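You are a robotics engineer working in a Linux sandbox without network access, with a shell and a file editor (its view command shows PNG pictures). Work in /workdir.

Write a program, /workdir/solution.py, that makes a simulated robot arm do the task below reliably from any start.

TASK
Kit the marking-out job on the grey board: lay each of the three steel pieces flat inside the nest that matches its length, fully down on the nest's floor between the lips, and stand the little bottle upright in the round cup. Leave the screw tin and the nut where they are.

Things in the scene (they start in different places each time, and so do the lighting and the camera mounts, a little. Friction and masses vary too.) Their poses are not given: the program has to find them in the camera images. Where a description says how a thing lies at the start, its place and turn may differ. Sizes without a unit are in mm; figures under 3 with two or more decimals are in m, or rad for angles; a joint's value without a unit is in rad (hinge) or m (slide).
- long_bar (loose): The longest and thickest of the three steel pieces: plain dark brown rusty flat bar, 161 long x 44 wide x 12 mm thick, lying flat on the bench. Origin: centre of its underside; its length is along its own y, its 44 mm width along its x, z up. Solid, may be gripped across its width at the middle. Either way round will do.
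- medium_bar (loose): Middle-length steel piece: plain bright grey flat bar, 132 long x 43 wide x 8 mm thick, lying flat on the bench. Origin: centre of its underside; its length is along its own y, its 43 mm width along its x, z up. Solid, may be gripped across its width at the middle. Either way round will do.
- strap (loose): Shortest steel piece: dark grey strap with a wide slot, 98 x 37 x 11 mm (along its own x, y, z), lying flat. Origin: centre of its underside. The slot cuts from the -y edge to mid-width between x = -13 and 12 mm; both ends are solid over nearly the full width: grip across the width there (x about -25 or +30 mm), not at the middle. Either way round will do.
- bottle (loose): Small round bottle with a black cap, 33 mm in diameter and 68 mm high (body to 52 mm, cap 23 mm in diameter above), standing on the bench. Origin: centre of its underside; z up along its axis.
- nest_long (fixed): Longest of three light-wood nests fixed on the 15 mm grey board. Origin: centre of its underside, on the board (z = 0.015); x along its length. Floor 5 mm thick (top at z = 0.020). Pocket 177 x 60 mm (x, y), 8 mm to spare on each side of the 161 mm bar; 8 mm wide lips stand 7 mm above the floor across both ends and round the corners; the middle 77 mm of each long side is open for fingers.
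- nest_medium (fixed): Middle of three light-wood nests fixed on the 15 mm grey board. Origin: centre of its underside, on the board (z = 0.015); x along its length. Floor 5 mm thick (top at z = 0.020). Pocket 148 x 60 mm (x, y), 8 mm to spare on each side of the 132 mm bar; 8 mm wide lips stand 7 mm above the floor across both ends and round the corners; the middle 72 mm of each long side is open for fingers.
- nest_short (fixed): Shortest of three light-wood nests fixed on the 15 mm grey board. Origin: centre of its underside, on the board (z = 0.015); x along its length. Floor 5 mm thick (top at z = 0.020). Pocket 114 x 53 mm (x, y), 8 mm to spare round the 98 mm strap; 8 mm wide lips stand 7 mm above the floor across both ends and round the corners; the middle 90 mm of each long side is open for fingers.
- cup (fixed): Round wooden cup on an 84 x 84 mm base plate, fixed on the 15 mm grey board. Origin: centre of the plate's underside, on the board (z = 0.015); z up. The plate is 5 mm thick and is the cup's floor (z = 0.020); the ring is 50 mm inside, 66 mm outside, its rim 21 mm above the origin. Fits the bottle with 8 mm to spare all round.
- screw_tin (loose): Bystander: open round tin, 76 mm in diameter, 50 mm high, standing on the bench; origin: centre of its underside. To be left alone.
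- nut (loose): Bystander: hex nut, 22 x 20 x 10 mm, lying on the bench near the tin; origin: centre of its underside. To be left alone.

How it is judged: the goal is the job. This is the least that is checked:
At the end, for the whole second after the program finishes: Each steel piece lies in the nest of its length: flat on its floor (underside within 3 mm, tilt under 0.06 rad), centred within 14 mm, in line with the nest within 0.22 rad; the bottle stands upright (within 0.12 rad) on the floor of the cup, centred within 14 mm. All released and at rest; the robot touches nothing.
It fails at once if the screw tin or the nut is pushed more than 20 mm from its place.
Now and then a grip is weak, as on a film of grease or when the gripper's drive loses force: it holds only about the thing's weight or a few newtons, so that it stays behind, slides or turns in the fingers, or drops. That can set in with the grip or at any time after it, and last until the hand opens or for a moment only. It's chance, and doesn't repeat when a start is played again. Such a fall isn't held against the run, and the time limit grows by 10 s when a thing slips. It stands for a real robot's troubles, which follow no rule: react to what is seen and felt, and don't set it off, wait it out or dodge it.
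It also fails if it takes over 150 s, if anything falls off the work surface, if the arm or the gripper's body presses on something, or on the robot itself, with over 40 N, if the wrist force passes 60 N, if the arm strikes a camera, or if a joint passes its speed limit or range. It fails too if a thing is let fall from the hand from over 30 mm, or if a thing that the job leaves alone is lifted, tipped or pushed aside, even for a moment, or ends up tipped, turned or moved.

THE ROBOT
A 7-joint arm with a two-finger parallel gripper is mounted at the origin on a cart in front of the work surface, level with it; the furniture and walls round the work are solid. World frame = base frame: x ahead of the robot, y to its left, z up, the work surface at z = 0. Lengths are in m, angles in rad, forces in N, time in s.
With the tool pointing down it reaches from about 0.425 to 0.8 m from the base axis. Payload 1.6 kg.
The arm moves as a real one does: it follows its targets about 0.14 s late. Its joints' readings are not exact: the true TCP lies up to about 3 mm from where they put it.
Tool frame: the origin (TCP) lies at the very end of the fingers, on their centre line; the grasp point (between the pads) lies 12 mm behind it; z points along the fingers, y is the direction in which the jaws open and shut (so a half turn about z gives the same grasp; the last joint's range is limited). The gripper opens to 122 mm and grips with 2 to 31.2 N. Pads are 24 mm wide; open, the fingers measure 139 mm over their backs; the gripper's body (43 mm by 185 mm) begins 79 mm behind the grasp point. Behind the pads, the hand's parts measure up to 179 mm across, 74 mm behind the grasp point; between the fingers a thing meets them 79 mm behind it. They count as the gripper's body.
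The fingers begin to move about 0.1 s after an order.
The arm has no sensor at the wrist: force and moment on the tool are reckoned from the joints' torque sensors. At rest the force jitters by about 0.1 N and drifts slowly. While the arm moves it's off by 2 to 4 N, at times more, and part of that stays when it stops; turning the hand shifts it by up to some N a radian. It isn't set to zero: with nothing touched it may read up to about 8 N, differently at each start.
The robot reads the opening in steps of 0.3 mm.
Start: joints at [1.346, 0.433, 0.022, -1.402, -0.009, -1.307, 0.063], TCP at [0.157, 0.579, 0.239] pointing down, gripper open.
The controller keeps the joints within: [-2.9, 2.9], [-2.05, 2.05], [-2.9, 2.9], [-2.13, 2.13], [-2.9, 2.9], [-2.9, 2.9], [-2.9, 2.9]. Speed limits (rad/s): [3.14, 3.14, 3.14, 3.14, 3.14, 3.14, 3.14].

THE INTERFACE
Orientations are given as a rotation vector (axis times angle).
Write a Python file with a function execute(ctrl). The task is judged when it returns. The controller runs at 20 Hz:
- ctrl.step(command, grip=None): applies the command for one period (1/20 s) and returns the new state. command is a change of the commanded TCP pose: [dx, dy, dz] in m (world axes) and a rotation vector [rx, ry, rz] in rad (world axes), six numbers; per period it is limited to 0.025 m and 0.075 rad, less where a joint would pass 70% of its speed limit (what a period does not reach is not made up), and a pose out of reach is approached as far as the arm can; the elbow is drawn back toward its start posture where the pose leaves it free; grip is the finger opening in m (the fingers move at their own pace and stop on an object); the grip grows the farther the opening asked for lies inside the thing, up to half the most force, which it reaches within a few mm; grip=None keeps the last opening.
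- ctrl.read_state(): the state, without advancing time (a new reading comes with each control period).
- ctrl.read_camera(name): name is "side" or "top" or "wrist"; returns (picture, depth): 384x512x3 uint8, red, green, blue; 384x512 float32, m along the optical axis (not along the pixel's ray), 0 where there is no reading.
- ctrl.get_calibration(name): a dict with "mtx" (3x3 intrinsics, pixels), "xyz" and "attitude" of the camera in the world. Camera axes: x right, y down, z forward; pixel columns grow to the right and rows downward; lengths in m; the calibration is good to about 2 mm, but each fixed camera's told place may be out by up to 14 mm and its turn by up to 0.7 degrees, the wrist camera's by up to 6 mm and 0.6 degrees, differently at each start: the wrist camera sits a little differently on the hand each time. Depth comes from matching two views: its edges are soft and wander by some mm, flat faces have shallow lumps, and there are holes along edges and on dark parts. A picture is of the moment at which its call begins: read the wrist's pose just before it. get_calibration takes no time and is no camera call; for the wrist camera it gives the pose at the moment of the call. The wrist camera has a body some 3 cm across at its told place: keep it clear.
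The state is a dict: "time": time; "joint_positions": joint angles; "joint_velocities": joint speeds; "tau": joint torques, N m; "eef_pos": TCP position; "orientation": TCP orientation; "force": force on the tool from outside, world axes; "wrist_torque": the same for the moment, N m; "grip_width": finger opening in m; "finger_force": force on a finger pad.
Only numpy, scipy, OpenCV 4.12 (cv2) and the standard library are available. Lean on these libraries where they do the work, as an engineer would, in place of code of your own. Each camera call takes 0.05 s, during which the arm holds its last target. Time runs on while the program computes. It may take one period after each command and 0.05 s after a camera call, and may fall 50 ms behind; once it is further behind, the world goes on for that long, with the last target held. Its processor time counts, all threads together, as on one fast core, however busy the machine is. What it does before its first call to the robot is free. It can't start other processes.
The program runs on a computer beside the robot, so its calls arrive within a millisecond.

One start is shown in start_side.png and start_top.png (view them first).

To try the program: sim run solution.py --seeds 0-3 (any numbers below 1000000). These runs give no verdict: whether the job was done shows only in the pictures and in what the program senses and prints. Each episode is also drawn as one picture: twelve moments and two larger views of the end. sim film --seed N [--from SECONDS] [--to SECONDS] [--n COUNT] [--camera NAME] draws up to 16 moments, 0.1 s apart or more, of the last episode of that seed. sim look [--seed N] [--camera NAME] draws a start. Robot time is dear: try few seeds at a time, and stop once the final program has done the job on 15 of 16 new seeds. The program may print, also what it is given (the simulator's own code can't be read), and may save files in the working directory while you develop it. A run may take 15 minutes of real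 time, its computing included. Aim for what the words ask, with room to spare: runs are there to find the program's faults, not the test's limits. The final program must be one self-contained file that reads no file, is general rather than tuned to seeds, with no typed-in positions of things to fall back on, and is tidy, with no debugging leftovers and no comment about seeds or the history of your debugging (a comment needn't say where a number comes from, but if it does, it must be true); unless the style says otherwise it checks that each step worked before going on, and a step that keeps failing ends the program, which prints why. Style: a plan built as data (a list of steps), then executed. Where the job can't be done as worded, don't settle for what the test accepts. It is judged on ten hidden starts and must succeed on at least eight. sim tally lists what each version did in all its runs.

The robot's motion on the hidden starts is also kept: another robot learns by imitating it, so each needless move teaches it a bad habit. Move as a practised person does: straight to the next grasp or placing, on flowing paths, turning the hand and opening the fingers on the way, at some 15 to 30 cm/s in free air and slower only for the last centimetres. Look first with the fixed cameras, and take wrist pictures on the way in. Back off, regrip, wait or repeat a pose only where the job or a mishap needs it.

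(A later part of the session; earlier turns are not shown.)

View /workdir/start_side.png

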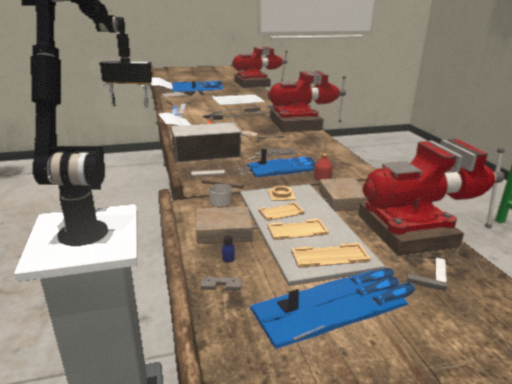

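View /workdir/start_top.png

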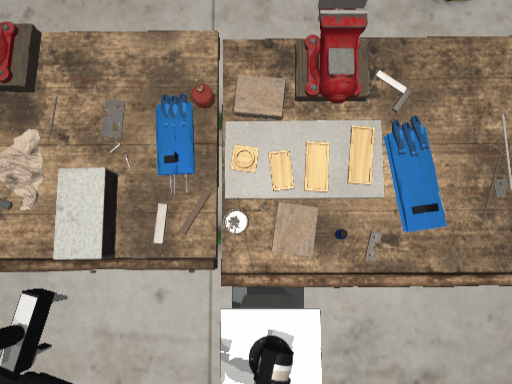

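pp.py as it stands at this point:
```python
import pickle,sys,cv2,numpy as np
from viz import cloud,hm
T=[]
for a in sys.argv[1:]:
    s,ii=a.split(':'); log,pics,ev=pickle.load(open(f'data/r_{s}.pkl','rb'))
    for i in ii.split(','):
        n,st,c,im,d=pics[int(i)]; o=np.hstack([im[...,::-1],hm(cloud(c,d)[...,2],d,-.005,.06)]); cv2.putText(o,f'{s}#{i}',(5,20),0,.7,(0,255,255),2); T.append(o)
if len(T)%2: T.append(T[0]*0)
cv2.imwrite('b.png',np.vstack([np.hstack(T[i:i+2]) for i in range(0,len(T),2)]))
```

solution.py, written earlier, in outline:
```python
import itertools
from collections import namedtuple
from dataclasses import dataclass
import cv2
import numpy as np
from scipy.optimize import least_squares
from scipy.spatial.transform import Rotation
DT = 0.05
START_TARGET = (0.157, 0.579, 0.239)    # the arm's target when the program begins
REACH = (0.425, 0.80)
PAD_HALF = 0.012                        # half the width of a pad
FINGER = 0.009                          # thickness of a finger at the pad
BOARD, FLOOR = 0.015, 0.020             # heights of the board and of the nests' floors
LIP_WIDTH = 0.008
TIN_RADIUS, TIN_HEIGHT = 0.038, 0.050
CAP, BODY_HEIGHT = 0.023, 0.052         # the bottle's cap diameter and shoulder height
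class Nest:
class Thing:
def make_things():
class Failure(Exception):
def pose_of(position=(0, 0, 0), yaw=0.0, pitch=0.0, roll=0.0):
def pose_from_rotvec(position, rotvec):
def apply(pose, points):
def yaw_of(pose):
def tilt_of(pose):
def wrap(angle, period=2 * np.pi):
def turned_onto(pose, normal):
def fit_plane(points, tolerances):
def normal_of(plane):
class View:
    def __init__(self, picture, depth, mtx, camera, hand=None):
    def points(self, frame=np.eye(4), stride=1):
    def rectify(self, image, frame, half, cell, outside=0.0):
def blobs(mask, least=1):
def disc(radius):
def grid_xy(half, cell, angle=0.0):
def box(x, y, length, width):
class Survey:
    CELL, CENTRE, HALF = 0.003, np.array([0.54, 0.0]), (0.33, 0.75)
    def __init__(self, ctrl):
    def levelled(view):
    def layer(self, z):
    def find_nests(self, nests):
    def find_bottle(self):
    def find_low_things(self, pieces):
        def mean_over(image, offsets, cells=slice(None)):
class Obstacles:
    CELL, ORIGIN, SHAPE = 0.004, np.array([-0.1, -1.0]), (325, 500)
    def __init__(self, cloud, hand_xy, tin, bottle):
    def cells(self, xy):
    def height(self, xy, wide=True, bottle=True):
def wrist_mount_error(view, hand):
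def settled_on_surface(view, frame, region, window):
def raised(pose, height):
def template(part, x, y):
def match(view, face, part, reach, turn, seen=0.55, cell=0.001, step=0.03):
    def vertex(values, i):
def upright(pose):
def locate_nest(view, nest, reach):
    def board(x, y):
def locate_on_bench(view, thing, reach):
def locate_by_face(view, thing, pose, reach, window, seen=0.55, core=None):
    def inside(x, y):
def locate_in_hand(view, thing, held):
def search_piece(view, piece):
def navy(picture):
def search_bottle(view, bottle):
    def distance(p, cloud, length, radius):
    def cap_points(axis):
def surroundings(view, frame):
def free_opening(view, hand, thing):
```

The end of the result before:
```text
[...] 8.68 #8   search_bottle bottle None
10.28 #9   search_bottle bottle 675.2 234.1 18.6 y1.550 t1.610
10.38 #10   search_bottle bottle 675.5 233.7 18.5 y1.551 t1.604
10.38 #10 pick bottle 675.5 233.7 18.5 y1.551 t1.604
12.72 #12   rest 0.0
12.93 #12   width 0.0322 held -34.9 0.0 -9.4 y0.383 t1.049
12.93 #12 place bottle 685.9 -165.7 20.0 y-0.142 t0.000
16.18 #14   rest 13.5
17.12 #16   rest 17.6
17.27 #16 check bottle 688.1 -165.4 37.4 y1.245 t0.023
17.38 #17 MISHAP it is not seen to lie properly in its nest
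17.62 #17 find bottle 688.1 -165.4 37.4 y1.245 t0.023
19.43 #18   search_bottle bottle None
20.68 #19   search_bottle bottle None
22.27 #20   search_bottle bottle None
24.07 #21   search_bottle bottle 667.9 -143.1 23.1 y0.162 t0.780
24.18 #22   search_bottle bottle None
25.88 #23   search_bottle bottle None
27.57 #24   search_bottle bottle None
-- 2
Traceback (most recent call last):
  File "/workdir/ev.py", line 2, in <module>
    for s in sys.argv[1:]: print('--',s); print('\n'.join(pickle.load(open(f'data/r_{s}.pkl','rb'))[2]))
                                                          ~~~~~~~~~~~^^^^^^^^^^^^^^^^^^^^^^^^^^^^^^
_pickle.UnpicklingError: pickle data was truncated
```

```bash
cd /workdir; ls -la data/r_2.pkl; python3 pp.py 0:7,10,12,13,15,17,18,21
```

View /workdir/b.png

View /workdir/pics/film_49_2.png

```text
-rw-r--r-- 1 agent agent 67108864 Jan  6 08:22 data/r_2.pkl
```

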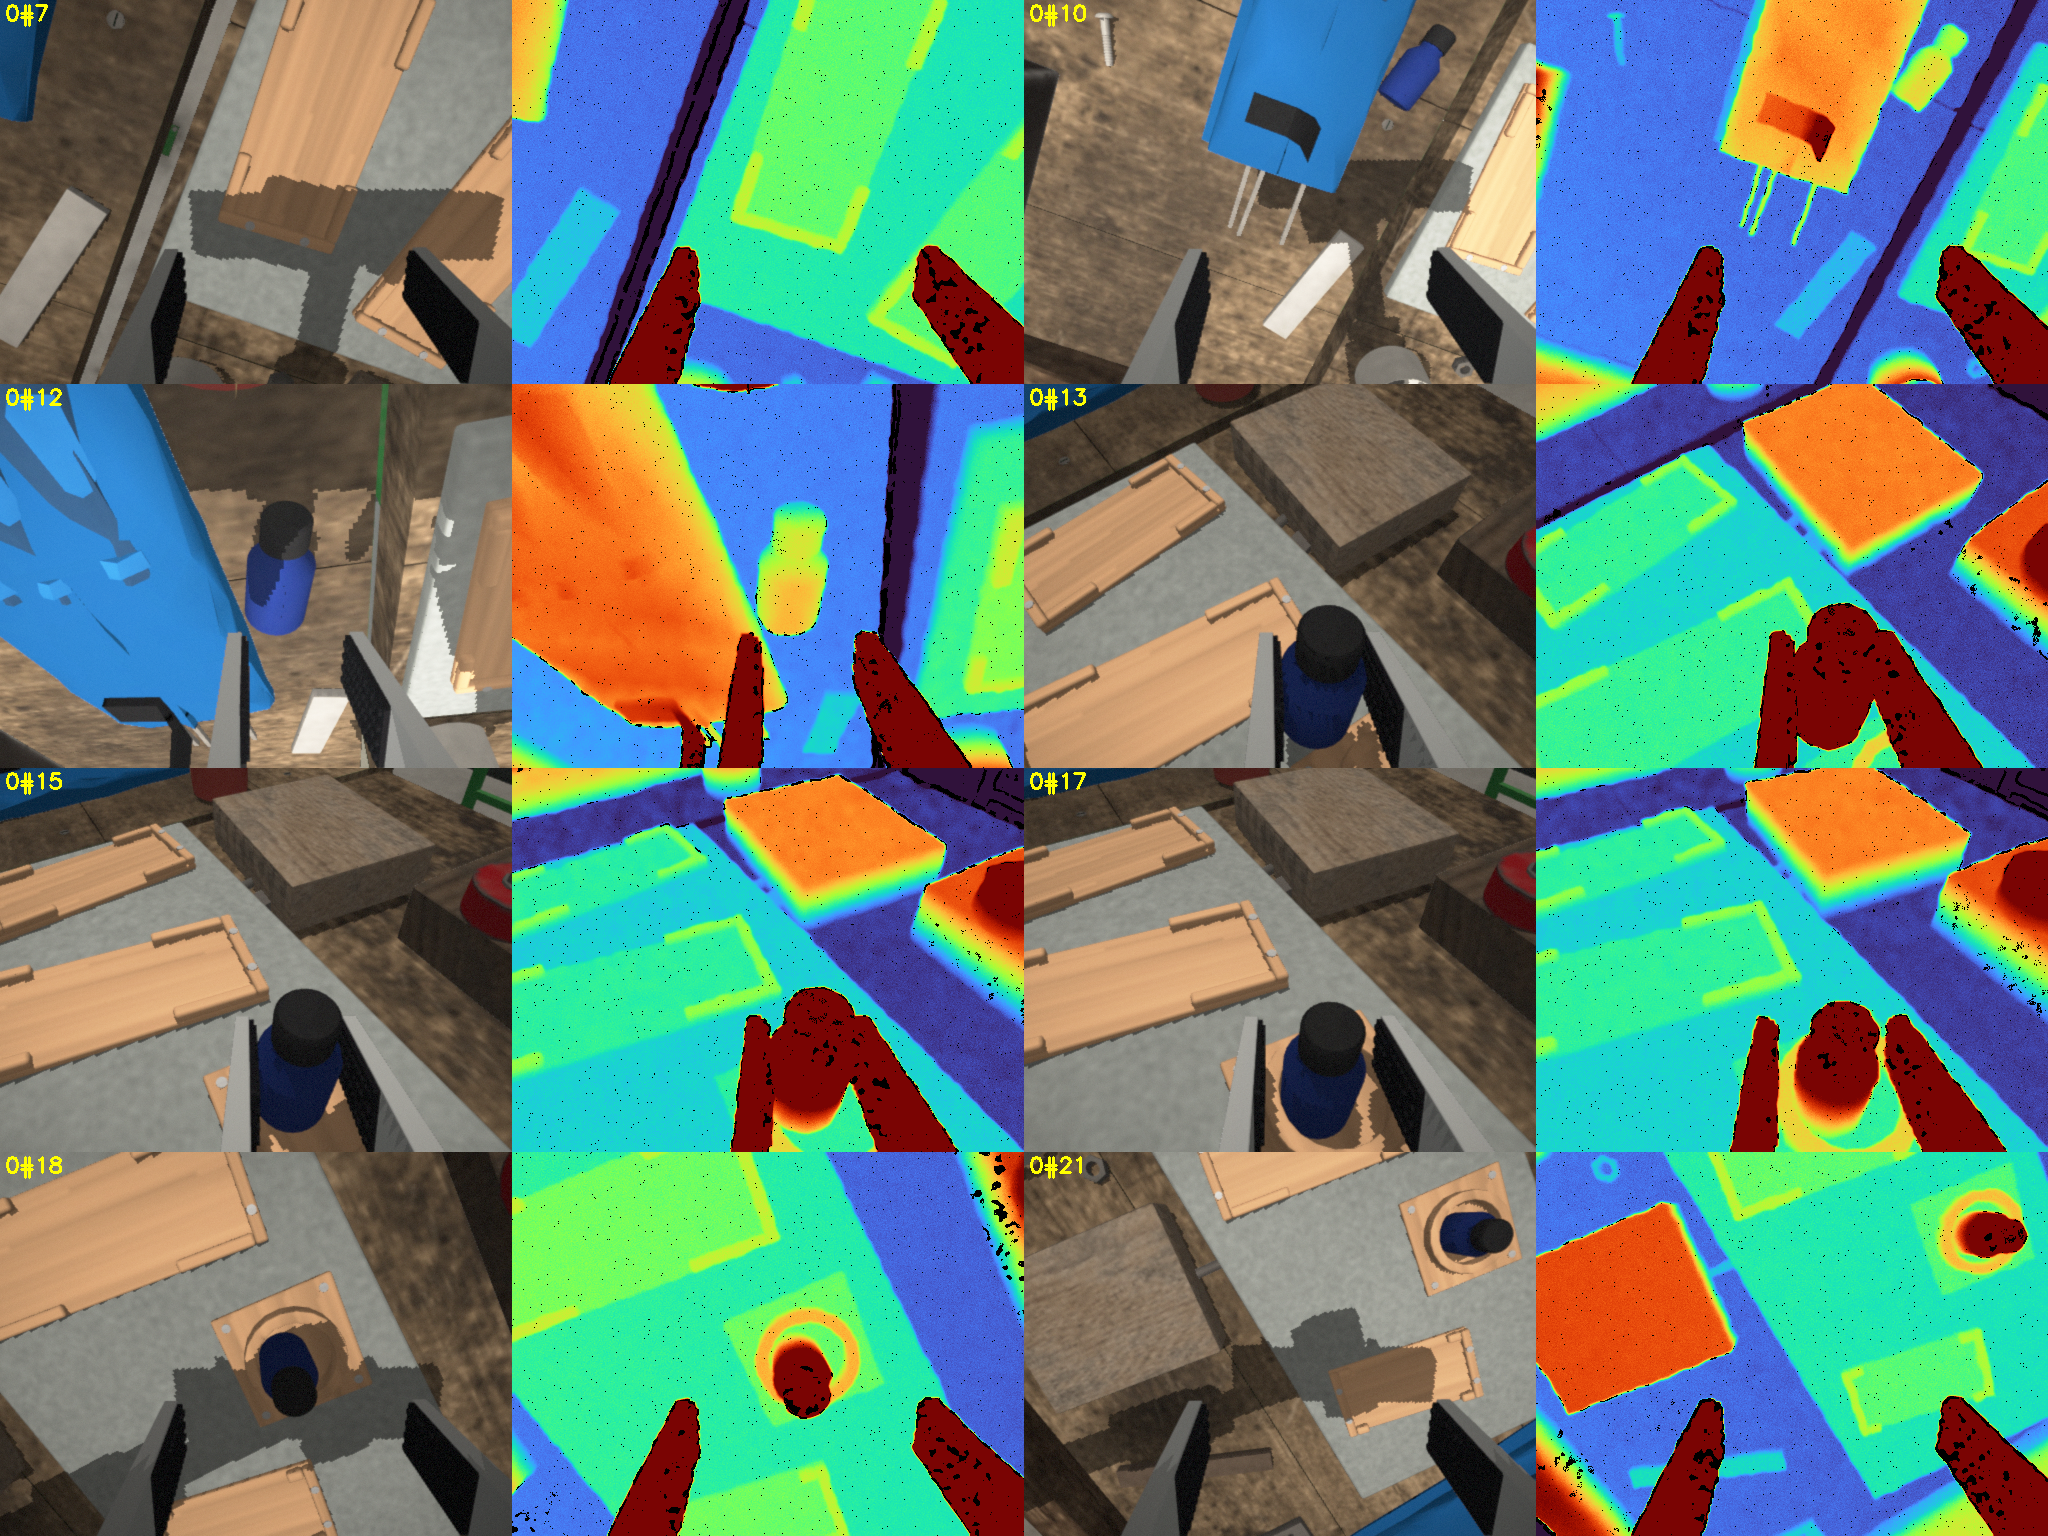

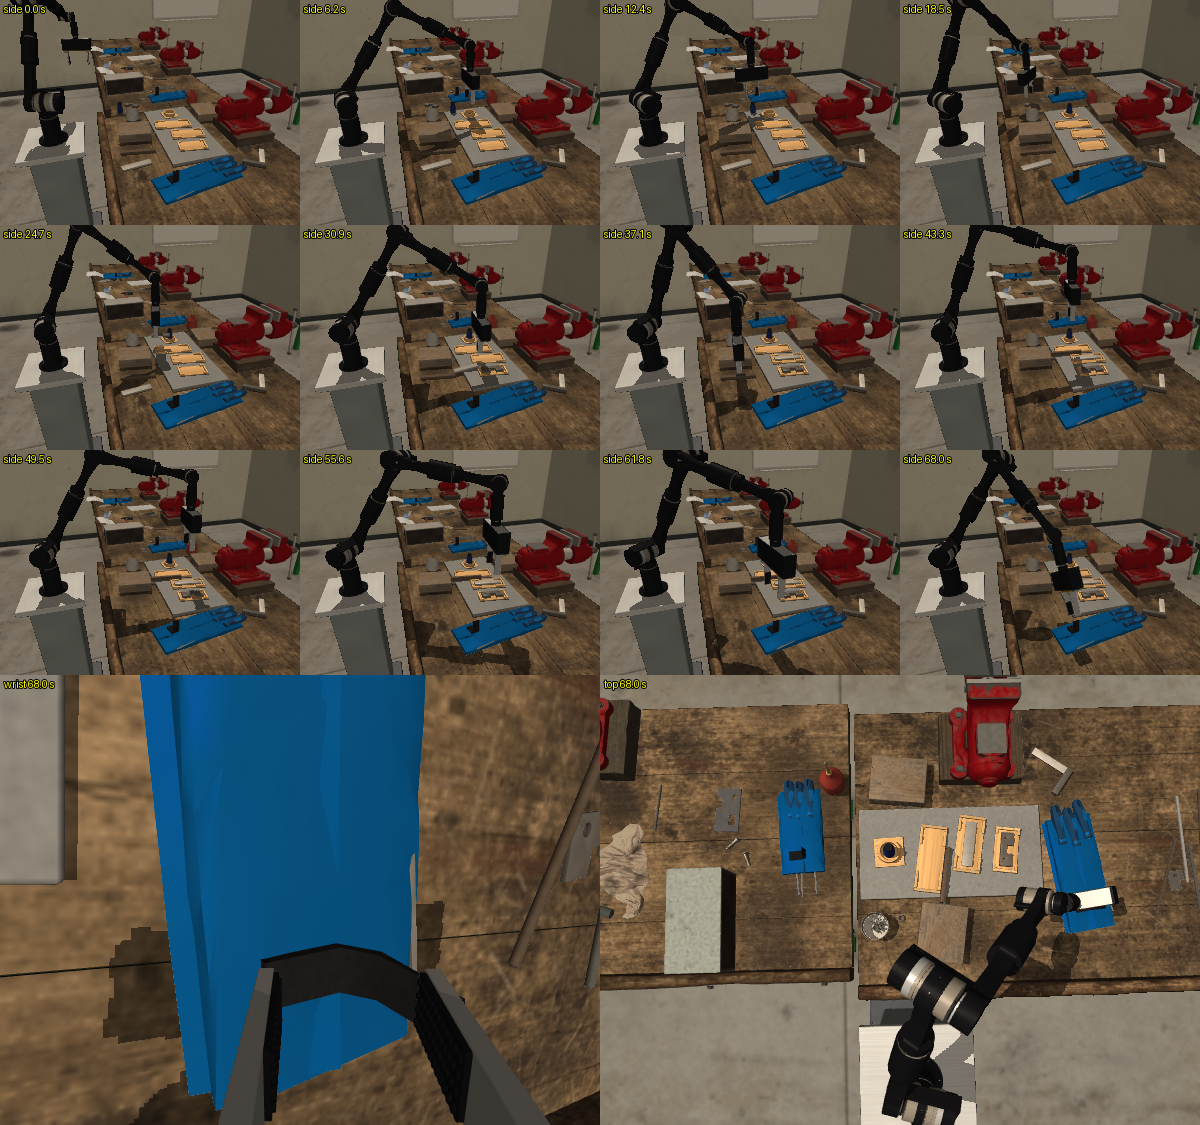

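```bash
cd /workdir; sim film --seed 2 --from 38.5 --to 44 --n 8 --camera wrist; sim film --seed 2 --from 39 --to 56 --n 4 --camera top
```

```text
picture: /workdir/pics/part_0_2.png
picture: /workdir/pics/part_1_2.png
```

View /workdir/pics/part_0_2.png

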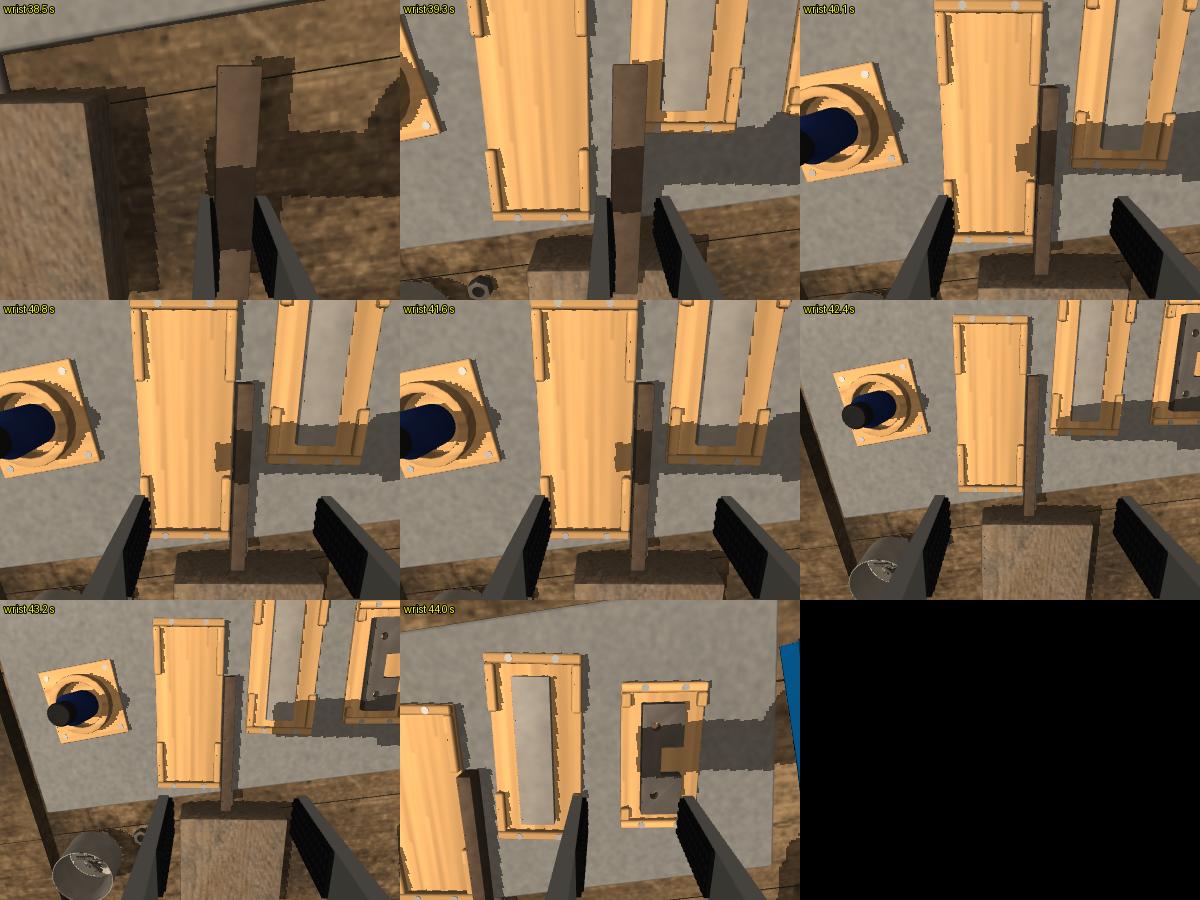

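```bash
cd /workdir; cp data/r_0.pkl data/old0.pkl; cat > off.py <<'E'
import pickle,re
from solution import *
def load(f):
    log,pics,ev=pickle.load(open(f,'rb'))
    pics=[(n,st,c,cv2.imdecode(im,1),cv2.imdecode(d,-1).astype('f4')/2e4) if im.ndim==1 else (n,st,c,im,d) for n,st,c,im,d in pics]
    return log,pics,ev
def views(f):
    log,pics,ev=load(f); me=np.zeros(3); V=[]
    for i,(n,st,c,im,d) in enumerate(pics):
        hand=pose_from_rotvec(st['eef_pos'],st['orientation'])@TURN_OVER
        V.append(View(im,d,c['mtx'],pose_from_rotvec(c['xyz']-(hand[:3,:3]@me)*(n=='wrist'),c['attitude']),hand))
        if i==4: me=wrist_mount_error(V[-1],hand)
    return V
def F(p): return None if p is None else '%.1f %.1f %.1f y%.3f t%.3f'%(*(p[:3,3]*1000),yaw_of(p),tilt_of(p))
E
python3 - <<'E'
from off import *
import glob
log,pics,ev=load('data/old0.pkl')
for l in log[205:345:4]: print(round(l[2]['time'],2),l[2]['joint_positions'].round(2),np.abs(l[2]['joint_velocities']).max().round(2),((state_of(pose_from_rotvec(l[2]['eef_pos'],l[2]['orientation'])@TURN_OVER)-l[0])).round(3))
V=views('data/old0.pkl')
for i in (5,9,12,18,19,21,22):
    m=navy(V[i].picture); print(i,m.sum(),cv2.erode(m.astype('u1'),disc(1)).sum(),np.median(V[i].picture[m],0))
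print(V[18].picture[205:215,260:264].reshape(-1,3)[:8])
for f in sorted(glob.glob('data/s_*.pkl')):
    im=pickle.load(open(f,'rb'))['top'][0][1]; print(sorted([int(b.sum()) for b in blobs(navy(im),5)])[::-1][:4],end=' ')
E
```

```text
11.03 [ 0.4   0.8   0.06 -0.95  0.01 -1.6   0.27] 0.97 [-0.017  0.014  0.022  0.102 -0.096  0.001]
11.22 [ 0.33  0.96  0.1  -0.73  0.04 -1.77  0.36] 1.18 [-0.016  0.013  0.022  0.095 -0.091  0.001]
11.47 [ 0.26  1.17  0.18 -0.42  0.05 -1.98  0.49] 1.25 [-0.006  0.003  0.021  0.052 -0.059  0.001]
11.68 [ 0.23  1.3   0.24 -0.23  0.03 -2.09  0.55] 0.54 [ 0.001 -0.005  0.018  0.002 -0.024 -0.01 ]
11.93 [ 0.23  1.35  0.26 -0.22  0.03 -2.07  0.55] 0.25 [ 0.004 -0.004  0.015 -0.008 -0.01  -0.002]
12.12 [ 0.22  1.35  0.26 -0.25  0.02 -2.04  0.54] 0.17 [ 0.003 -0.004  0.009  0.006 -0.008  0.003]
12.32 [ 0.22  1.35  0.27 -0.26  0.01 -2.02  0.54] 0.03 [ 0.002 -0.004  0.001 -0.    -0.005 -0.003]
12.53 [ 0.22  1.35  0.28 -0.27  0.   -2.02  0.54] 0.04 [ 0.002 -0.007 -0.001 -0.004 -0.004 -0.006]
12.72 [ 0.22  1.35  0.29 -0.27 -0.01 -2.02  0.55] 0.04 [ 0.003 -0.01  -0.002 -0.008 -0.004 -0.009]
12.93 [ 0.22  1.35  0.29 -0.28 -0.01 -2.01  0.55] 0.08 [ 0.003 -0.007 -0.    -0.01  -0.006 -0.008]
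13.12 [ 0.22  1.35  0.3  -0.28 -0.02 -2.01  0.56] 0.05 [ 0.003 -0.007 -0.011 -0.01  -0.006 -0.007]
13.32 [ 0.22  1.35  0.32 -0.27 -0.03 -2.04  0.58] 0.28 [-0.001 -0.006 -0.039 -0.036  0.018 -0.028]
13.53 [ 0.22  1.29  0.32 -0.31 -0.03 -2.04  0.55] 0.83 [-0.003  0.021 -0.04  -0.047  0.084  0.001]
13.72 [ 0.22  1.12  0.25 -0.56 -0.03 -1.87  0.43] 1.44 [-0.005  0.048 -0.029 -0.056  0.128  0.021]
13.93 [ 0.19  0.94  0.19 -0.84 -0.06 -1.62  0.27] 1.36 [-0.003  0.048 -0.015 -0.069  0.128  0.023]
14.12 [ 0.15  0.8   0.16 -1.1  -0.07 -1.36  0.11] 1.35 [-0.003  0.05  -0.01  -0.071  0.126  0.026]
14.32 [ 0.09  0.68  0.15 -1.32 -0.06 -1.09 -0.08] 1.2 [-0.002  0.048 -0.009 -0.074  0.125  0.026]
14.53 [-0.04  0.59  0.18 -1.49  0.01 -0.87 -0.34] 1.48 [-0.003  0.045 -0.009 -0.078  0.127  0.03 ]
14.72 [-0.24  0.54  0.3  -1.62  0.15 -0.7  -0.68] 1.92 [-0.003  0.046 -0.008 -0.078  0.123  0.035]
14.93 [-0.52  0.53  0.47 -1.68  0.33 -0.63 -1.08] 2.02 [-0.002  0.038 -0.005 -0.079  0.124  0.022]
15.12 [-0.78  0.6   0.64 -1.68  0.49 -0.68 -1.45] 1.55 [-0.003  0.037 -0.005 -0.079  0.124  0.021]
15.38 [-0.97  0.75  0.75 -1.59  0.56 -0.84 -1.72] 0.6 [-0.002  0.017 -0.006 -0.071  0.089  0.014]
15.57 [-1.02  0.84  0.78 -1.51  0.56 -0.96 -1.82] 0.36 [-0.002  0.009  0.007 -0.032  0.042  0.009]
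15.82 [-1.03  0.9   0.77 -1.48  0.57 -0.99 -1.88] 0.19 [-0.001  0.006  0.016  0.007  0.002  0.001]
16.02 [-1.02  0.93  0.75 -1.48  0.58 -0.98 -1.92] 0.35 [ 0.     0.004  0.01   0.001 -0.002  0.004]
16.23 [-1.01  0.94  0.74 -1.47  0.61 -0.98 -1.93] 0.09 [ 0.002  0.002 -0.001 -0.037 -0.025  0.032]
16.52 [-1.    0.93  0.72 -1.47  0.61 -0.99 -1.93] 0.1 [-0.001 -0.001 -0.011 -0.009 -0.002  0.012]
16.73 [-0.99  0.91  0.71 -1.47  0.62 -0.99 -1.93] 0.08 [-0.     0.001  0.003 -0.004 -0.001  0.007]
16.93 [-0.98  0.92  0.69 -1.46  0.63 -0.99 -1.95] 0.12 [ 0.001  0.002  0.014  0.017  0.002 -0.015]
17.12 [-0.98  0.93  0.68 -1.46  0.66 -1.   -1.96] 0.06 [ 0.002 -0.     0.017 -0.023 -0.022  0.015]
17.32 [-0.97  0.93  0.66 -1.46  0.65 -0.99 -1.98] 0.21 [ 0.001 -0.005 -0.006  0.004 -0.001 -0.012]
17.57 [-0.96  0.92  0.65 -1.46  0.66 -1.   -1.97] 0.05 [-0.001 -0.001 -0.002 -0.003 -0.002  0.002]
17.77 [-0.95  0.91  0.64 -1.46  0.67 -1.01 -1.98] 0.09 [-0.001  0.001 -0.007 -0.    -0.02   0.003]
17.98 [-0.92  0.87  0.6  -1.45  0.65 -1.02 -1.93] 0.48 [-0.001 -0.    -0.019 -0.004 -0.093  0.005]
18.18 [-0.82  0.77  0.52 -1.43  0.56 -1.03 -1.79] 0.8 [ 0.     0.002 -0.014  0.003 -0.135  0.003]
5 1538 1361 [ 37.  51. 105.]
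9 2487 2316 [ 46.  65. 140.]
12 4819 4558 [ 51.  72. 148.]
18 1590 594 [14. 21. 46.]
19 810 301 [19. 28. 62.]
21 1255 682 [20. 29. 64.]
22 1266 665 [20. 29. 64.]
[[12 18 42]
 [11 17 45]
 [25 27 49]
 [ 6 14 42]
 [ 1 11 38]
 [16 24 47]
 [14 18 45]
 [23 28 50]]
[58] [59] [31] [54] [42] [48, 6] [84, 79, 77, 64] [70] [51, 5] [35] [32] [62] [43] [32] [50] [26, 18, 13, 10] [39] [] [38] [35] [37] [52, 6, 5] [36] [58]
```

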